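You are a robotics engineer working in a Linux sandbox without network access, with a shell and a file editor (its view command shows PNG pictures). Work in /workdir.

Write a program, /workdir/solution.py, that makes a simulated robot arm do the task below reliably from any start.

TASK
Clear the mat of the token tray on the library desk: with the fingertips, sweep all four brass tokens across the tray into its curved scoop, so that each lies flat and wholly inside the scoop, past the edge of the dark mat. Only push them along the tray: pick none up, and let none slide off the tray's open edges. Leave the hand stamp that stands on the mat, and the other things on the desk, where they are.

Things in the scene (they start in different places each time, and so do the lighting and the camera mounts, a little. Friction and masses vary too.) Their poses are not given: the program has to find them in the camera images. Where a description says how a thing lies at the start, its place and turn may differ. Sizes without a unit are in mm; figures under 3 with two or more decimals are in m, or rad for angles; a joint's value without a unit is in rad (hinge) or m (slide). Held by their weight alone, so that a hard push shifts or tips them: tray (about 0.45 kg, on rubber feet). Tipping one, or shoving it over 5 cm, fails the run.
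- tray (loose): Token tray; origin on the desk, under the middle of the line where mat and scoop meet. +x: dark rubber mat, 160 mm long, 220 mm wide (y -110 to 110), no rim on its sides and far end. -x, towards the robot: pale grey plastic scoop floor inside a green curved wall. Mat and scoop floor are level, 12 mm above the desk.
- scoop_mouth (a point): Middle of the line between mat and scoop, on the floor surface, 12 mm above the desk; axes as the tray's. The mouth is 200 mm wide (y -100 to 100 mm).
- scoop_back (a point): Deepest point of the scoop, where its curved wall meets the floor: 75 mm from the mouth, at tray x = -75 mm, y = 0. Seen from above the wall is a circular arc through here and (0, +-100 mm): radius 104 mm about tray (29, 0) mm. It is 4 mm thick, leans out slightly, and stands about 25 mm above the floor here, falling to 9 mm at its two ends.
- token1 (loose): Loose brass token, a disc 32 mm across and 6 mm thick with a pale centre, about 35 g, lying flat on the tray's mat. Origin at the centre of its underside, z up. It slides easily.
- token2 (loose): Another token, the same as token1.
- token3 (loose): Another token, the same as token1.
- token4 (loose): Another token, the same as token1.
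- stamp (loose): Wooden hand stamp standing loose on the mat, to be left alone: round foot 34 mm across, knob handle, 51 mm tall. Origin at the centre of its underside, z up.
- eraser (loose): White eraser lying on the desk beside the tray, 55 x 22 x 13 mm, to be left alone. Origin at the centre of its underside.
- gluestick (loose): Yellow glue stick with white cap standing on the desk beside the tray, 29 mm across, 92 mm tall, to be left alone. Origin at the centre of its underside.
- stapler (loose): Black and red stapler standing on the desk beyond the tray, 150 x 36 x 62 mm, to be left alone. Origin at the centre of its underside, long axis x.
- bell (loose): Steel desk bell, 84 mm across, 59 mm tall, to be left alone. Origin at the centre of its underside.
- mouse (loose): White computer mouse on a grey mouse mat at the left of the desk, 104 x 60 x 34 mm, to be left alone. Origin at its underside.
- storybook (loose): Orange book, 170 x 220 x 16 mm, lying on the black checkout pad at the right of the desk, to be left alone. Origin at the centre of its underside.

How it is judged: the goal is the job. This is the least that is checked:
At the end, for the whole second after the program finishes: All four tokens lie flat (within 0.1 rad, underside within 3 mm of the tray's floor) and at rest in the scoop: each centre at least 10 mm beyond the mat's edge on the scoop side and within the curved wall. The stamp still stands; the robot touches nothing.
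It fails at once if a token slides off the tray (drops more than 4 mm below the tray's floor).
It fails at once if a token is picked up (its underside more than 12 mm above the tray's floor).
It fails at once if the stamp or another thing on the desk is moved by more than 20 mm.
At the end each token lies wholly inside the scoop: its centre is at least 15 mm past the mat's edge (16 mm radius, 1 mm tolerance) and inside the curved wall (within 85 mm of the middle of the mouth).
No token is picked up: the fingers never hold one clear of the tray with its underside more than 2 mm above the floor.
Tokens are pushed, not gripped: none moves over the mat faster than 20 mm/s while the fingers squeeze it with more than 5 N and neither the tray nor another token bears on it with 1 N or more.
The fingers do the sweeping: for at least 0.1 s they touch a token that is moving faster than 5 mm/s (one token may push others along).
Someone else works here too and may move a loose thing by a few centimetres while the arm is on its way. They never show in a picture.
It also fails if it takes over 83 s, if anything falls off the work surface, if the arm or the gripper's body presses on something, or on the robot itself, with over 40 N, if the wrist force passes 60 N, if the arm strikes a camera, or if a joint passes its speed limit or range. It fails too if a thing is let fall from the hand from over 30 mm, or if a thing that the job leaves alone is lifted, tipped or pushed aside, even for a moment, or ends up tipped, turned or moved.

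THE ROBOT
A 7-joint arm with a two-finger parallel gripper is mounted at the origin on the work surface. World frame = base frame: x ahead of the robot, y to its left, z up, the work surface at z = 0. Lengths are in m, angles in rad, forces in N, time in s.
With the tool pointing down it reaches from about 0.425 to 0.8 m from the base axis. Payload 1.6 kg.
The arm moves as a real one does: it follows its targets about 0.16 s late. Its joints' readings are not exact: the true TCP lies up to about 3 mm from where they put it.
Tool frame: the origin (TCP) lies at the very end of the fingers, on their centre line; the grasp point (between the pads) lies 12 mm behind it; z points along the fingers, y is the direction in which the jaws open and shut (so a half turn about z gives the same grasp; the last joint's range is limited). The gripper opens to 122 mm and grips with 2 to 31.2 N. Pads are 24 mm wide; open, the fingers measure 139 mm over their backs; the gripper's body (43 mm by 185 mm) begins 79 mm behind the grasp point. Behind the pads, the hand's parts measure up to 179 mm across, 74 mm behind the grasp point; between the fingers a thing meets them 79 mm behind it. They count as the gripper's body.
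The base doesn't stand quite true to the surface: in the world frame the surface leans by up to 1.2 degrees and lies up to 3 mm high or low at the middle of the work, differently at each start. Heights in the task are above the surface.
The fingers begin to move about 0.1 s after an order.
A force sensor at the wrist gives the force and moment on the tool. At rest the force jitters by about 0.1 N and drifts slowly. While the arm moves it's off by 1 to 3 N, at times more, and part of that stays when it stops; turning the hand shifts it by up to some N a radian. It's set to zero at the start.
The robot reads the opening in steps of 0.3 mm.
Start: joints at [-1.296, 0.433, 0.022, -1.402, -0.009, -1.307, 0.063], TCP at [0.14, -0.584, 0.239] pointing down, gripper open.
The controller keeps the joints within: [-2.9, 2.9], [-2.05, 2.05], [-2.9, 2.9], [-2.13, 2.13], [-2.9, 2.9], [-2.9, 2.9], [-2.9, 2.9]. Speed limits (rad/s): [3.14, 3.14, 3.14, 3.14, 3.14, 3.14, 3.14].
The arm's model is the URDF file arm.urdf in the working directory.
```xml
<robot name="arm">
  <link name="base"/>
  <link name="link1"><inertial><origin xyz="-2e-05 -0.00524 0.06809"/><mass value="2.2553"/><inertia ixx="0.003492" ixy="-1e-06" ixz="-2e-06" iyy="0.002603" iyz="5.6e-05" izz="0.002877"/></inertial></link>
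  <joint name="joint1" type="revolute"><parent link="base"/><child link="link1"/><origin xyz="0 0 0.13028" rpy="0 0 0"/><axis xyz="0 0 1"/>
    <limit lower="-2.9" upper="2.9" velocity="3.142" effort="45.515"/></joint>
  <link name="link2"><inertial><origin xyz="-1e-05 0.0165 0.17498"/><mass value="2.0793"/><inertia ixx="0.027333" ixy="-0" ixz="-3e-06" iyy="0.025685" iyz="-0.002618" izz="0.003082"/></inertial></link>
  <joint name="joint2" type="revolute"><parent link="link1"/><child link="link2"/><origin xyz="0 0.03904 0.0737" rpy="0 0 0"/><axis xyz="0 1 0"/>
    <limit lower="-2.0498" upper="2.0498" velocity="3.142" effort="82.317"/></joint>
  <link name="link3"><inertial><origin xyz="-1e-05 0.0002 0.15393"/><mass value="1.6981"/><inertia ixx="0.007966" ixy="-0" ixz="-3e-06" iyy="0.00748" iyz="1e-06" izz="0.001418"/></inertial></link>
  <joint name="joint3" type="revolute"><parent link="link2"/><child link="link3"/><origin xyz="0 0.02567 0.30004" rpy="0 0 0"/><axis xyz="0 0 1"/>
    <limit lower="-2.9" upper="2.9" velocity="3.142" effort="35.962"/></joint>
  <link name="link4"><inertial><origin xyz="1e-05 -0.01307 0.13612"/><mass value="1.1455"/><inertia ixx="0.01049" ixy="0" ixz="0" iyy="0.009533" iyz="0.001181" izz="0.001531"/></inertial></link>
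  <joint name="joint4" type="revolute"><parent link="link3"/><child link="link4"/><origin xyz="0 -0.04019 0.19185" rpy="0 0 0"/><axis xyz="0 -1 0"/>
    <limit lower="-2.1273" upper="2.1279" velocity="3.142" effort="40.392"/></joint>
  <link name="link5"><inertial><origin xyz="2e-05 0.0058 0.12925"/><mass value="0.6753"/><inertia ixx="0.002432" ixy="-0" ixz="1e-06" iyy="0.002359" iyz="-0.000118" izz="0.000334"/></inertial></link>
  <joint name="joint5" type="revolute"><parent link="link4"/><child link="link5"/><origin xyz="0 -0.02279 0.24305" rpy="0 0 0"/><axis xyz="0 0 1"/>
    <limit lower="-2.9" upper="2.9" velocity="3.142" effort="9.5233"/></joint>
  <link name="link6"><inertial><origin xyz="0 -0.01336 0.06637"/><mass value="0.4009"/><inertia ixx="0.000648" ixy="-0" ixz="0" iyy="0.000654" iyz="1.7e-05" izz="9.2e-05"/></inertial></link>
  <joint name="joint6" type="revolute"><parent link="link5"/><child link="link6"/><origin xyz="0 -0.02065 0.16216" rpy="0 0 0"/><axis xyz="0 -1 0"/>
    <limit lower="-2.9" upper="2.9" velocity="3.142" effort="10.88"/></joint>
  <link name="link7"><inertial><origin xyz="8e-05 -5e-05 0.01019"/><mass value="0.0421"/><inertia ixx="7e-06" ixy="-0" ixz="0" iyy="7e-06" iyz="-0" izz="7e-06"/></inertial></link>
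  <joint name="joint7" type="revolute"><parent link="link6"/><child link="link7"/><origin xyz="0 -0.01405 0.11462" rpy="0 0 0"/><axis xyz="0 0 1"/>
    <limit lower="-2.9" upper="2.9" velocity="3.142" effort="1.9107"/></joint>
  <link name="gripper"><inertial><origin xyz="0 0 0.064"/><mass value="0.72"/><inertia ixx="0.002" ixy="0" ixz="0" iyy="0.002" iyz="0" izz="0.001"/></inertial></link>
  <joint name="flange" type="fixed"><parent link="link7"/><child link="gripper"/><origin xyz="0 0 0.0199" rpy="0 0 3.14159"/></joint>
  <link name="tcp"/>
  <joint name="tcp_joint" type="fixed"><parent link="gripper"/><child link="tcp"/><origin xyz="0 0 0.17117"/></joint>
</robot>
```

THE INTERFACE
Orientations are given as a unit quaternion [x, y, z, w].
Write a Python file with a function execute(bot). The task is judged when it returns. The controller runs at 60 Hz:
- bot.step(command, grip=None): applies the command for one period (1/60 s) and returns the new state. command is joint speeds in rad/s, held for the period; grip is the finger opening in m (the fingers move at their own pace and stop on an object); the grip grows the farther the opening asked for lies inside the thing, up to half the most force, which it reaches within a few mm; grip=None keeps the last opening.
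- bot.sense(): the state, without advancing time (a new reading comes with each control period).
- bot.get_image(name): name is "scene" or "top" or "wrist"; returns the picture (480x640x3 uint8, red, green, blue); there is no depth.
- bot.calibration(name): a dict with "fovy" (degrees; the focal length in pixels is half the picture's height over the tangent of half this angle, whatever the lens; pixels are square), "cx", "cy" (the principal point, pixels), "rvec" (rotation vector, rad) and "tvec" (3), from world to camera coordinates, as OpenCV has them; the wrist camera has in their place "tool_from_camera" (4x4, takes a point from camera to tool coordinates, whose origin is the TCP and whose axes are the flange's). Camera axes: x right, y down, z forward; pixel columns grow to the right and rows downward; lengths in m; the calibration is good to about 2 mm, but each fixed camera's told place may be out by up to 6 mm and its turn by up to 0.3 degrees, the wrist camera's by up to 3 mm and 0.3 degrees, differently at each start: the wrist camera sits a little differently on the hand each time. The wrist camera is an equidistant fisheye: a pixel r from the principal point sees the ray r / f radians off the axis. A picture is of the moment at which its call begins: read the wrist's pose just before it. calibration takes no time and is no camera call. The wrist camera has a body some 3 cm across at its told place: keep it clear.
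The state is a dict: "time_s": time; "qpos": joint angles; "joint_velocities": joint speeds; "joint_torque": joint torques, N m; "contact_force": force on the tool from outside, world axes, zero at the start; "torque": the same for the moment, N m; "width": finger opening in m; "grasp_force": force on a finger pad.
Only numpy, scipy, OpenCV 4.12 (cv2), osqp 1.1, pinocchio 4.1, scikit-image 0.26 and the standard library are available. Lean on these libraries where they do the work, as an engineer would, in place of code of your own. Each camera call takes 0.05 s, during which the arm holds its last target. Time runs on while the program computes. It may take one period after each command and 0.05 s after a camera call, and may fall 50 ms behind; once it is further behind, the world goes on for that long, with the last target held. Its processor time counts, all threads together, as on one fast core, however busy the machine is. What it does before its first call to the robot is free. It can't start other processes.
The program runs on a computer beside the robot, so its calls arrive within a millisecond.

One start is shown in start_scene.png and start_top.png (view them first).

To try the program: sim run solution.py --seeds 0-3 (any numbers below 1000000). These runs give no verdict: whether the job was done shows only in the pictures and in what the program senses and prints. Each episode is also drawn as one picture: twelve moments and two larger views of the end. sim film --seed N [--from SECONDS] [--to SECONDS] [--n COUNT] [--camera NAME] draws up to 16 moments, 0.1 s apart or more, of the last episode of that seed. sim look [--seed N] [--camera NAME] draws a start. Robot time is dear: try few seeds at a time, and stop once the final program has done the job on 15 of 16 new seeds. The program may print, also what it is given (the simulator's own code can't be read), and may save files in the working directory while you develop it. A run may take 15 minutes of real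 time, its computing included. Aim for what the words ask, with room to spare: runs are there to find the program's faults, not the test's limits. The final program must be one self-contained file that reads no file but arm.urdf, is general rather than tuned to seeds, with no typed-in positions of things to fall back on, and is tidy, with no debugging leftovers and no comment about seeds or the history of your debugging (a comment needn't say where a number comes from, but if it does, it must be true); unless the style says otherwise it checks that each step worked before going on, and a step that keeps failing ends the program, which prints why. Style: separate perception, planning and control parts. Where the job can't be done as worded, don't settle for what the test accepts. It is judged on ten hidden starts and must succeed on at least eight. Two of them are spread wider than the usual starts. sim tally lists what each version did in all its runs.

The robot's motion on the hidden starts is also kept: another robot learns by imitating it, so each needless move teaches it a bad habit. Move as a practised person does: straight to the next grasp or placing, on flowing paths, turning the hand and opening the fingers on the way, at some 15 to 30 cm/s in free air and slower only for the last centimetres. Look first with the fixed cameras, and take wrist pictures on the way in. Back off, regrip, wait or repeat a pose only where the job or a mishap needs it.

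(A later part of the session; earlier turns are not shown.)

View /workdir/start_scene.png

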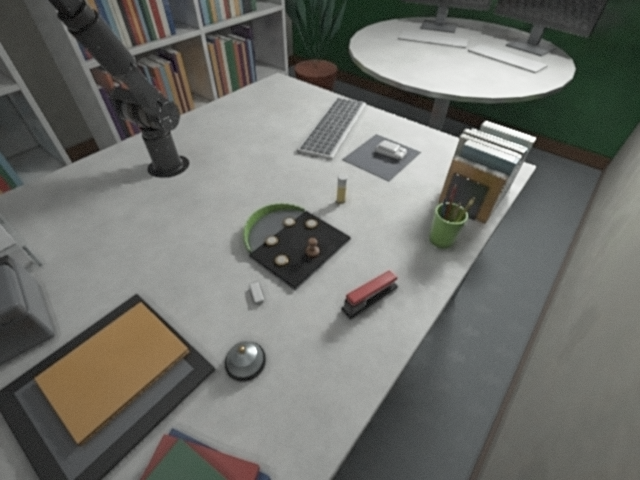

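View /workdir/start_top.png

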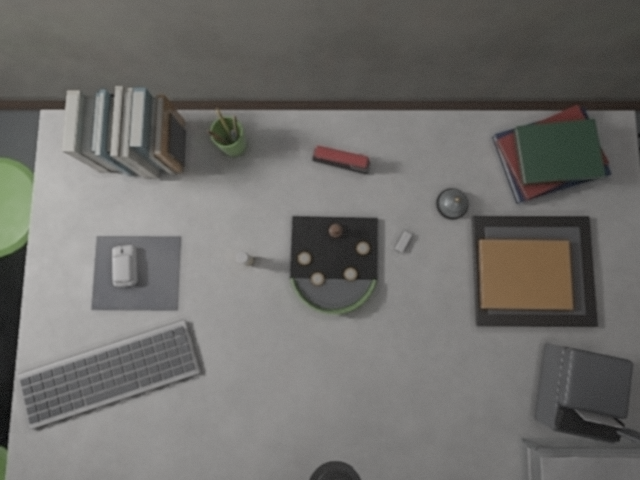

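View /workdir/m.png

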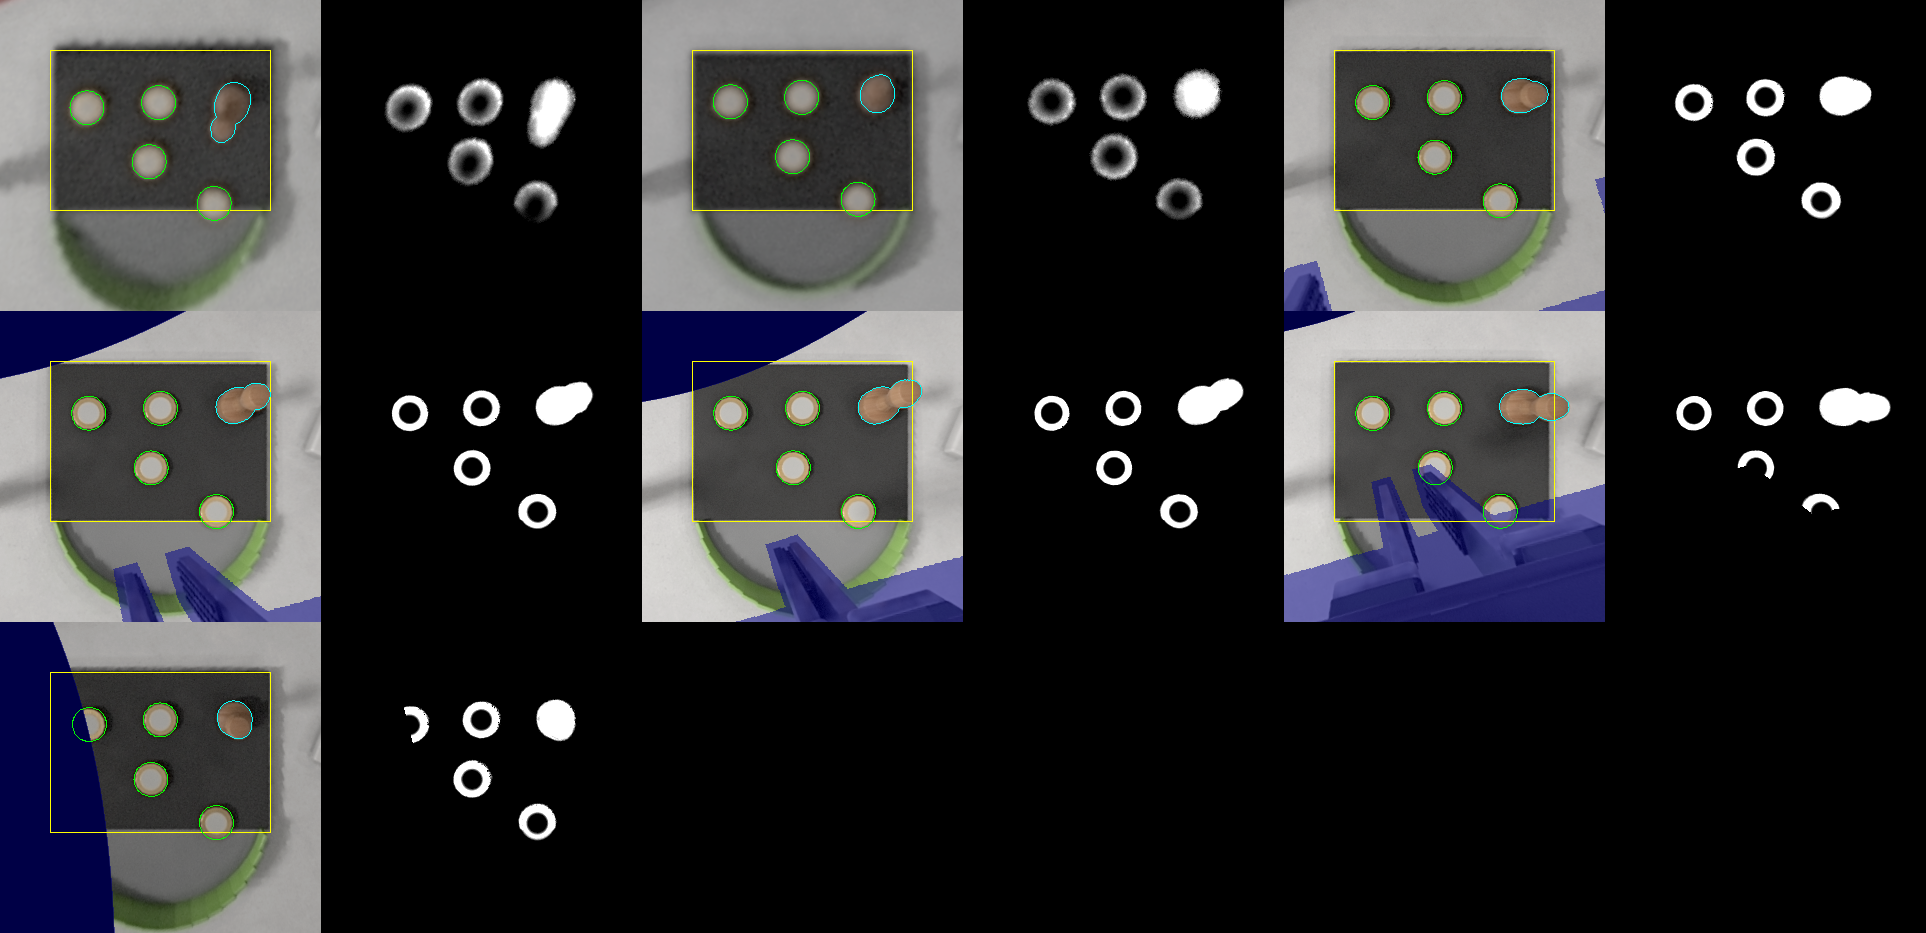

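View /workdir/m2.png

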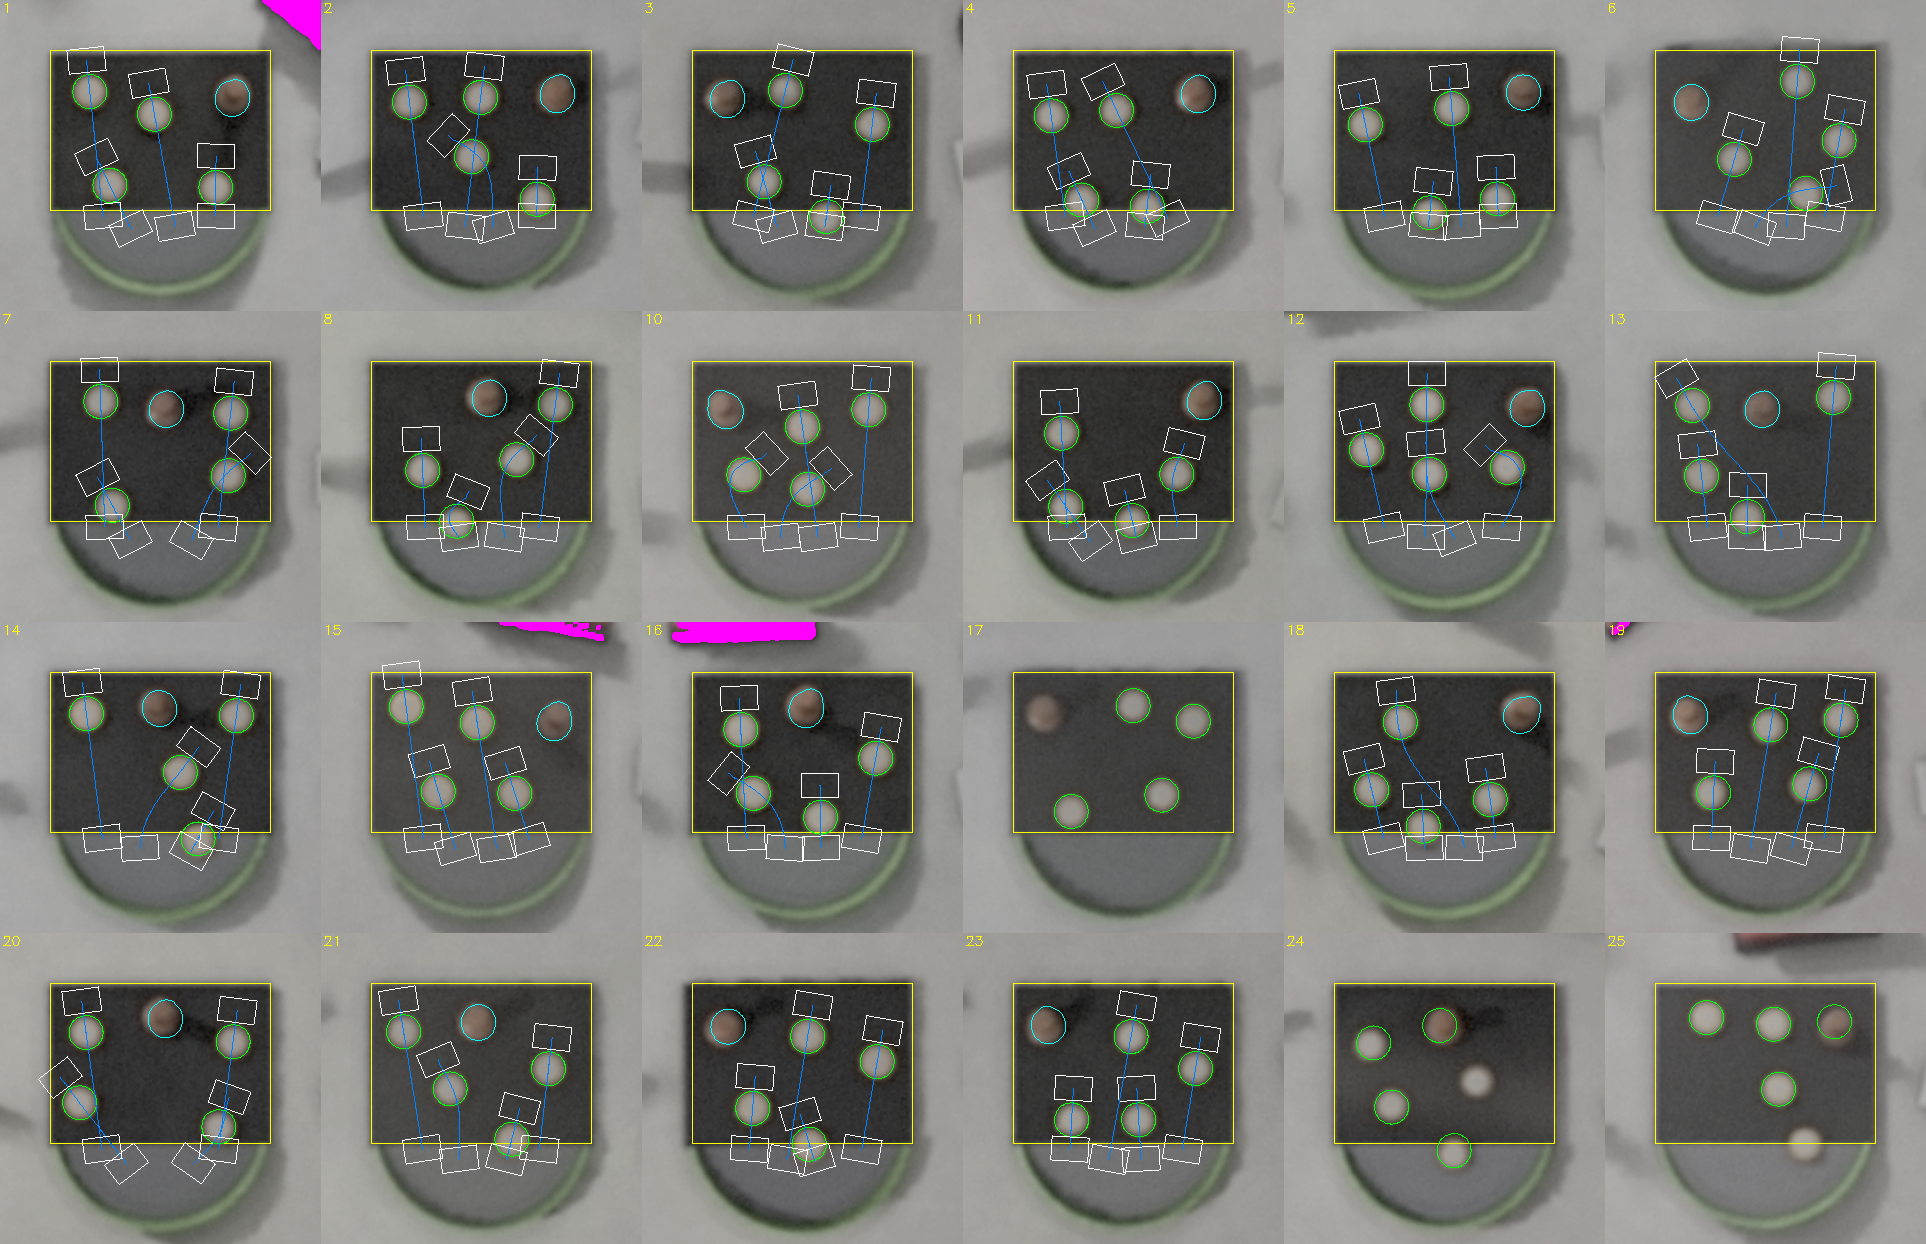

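```bash
cd /workdir; cat > t2.py <<'E'
import pickle,time,numpy as np,cv2,solution as S,ex1,cProfile,pstats
cal,log,ims=pickle.load(open('d/ex1.pkl','rb'))
def f():
  for tag,n,s,im in [ims[1]]+[i for i in ims[3:] if i[1]=='wrist']:
    t=time.process_time();w=time.time()
    p=S.Picture(im,cal[n],(ex1.fk(s['qpos']),s['width']) if n=='wrist' else None)
    if n!='wrist': sc=S.Scene(); ok=sc.survey(p)
    else: ok=sc.refresh(p)
    print(time.process_time()-t,time.time()-w)
f()
cProfile.run('f()','d/p'); pstats.Stats('d/p').sort_stats('tottime').print_stats(18)
E
python3 t2.py | cut -c1-150; env | grep -i thread
```

```text
1.998272408 2.069988489151001
0.3185074059999984 0.3188352584838867
0.2958021279999983 0.2959272861480713
0.2557705499999976 0.2601923942565918
0.24059663799999953 0.24144506454467773
0.26975832499999797 0.270296573638916
0.6863137880000032 0.7010378837585449
0.34426701099999946 0.3488743305206299
0.2924204380000006 0.2957639694213867
0.31065745499999764 0.3212301731109619
0.29155273099999945 0.2954883575439453
0.2907724819999977 0.29505038261413574
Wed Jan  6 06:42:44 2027    d/p

         110837 function calls (110748 primitive calls) in 2.258 seconds

   Ordered by: internal time
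   List reduced from 298 to 18 due to restriction <18>

   ncalls  tottime  percall  cumtime  percall filename:lineno(function)
       36    0.871    0.024    0.871    0.024 {filter2D}
       98    0.823    0.008    0.823    0.008 {matchTemplate}
      920    0.060    0.000    0.135    0.000 /workdir/solution.py:290(misfit)
       88    0.026    0.000    0.033    0.000 /workdir/solution.py:154(pixels)
       12    0.025    0.002    0.025    0.002 {built-in method numpy._core._multiarray_umath._unique_hash}
       12    0.023    0.002    0.023    0.002 {split}
     1851    0.020    0.000    0.020    0.000 /workdir/solution.py:271(_nudge)
     3049    0.019    0.000    0.019    0.000 {method 'astype' of 'numpy.ndarray' objects}
        6    0.018    0.003    0.912    0.152 /workdir/solution.py:207(match_tray)
        6    0.015    0.003    0.910    0.152 /workdir/solution.py:323(find_tokens)
     1101    0.015    0.000    0.015    0.000 {built-in method numpy._core._multiarray_umath.c_einsum}
       12    0.014    0.001    0.152    0.013 /workdir/solution.py:174(view)
       18    0.014    0.001    0.014    0.001 {transform}
      824    0.010    0.000    0.010    0.000 {method 'reduce' of 'numpy.ufunc' objects}
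       83    0.010    0.000    0.020    0.000 /workdir/solution.py:94(discs)
       18    0.010    0.001    0.010    0.001 {remap}
```

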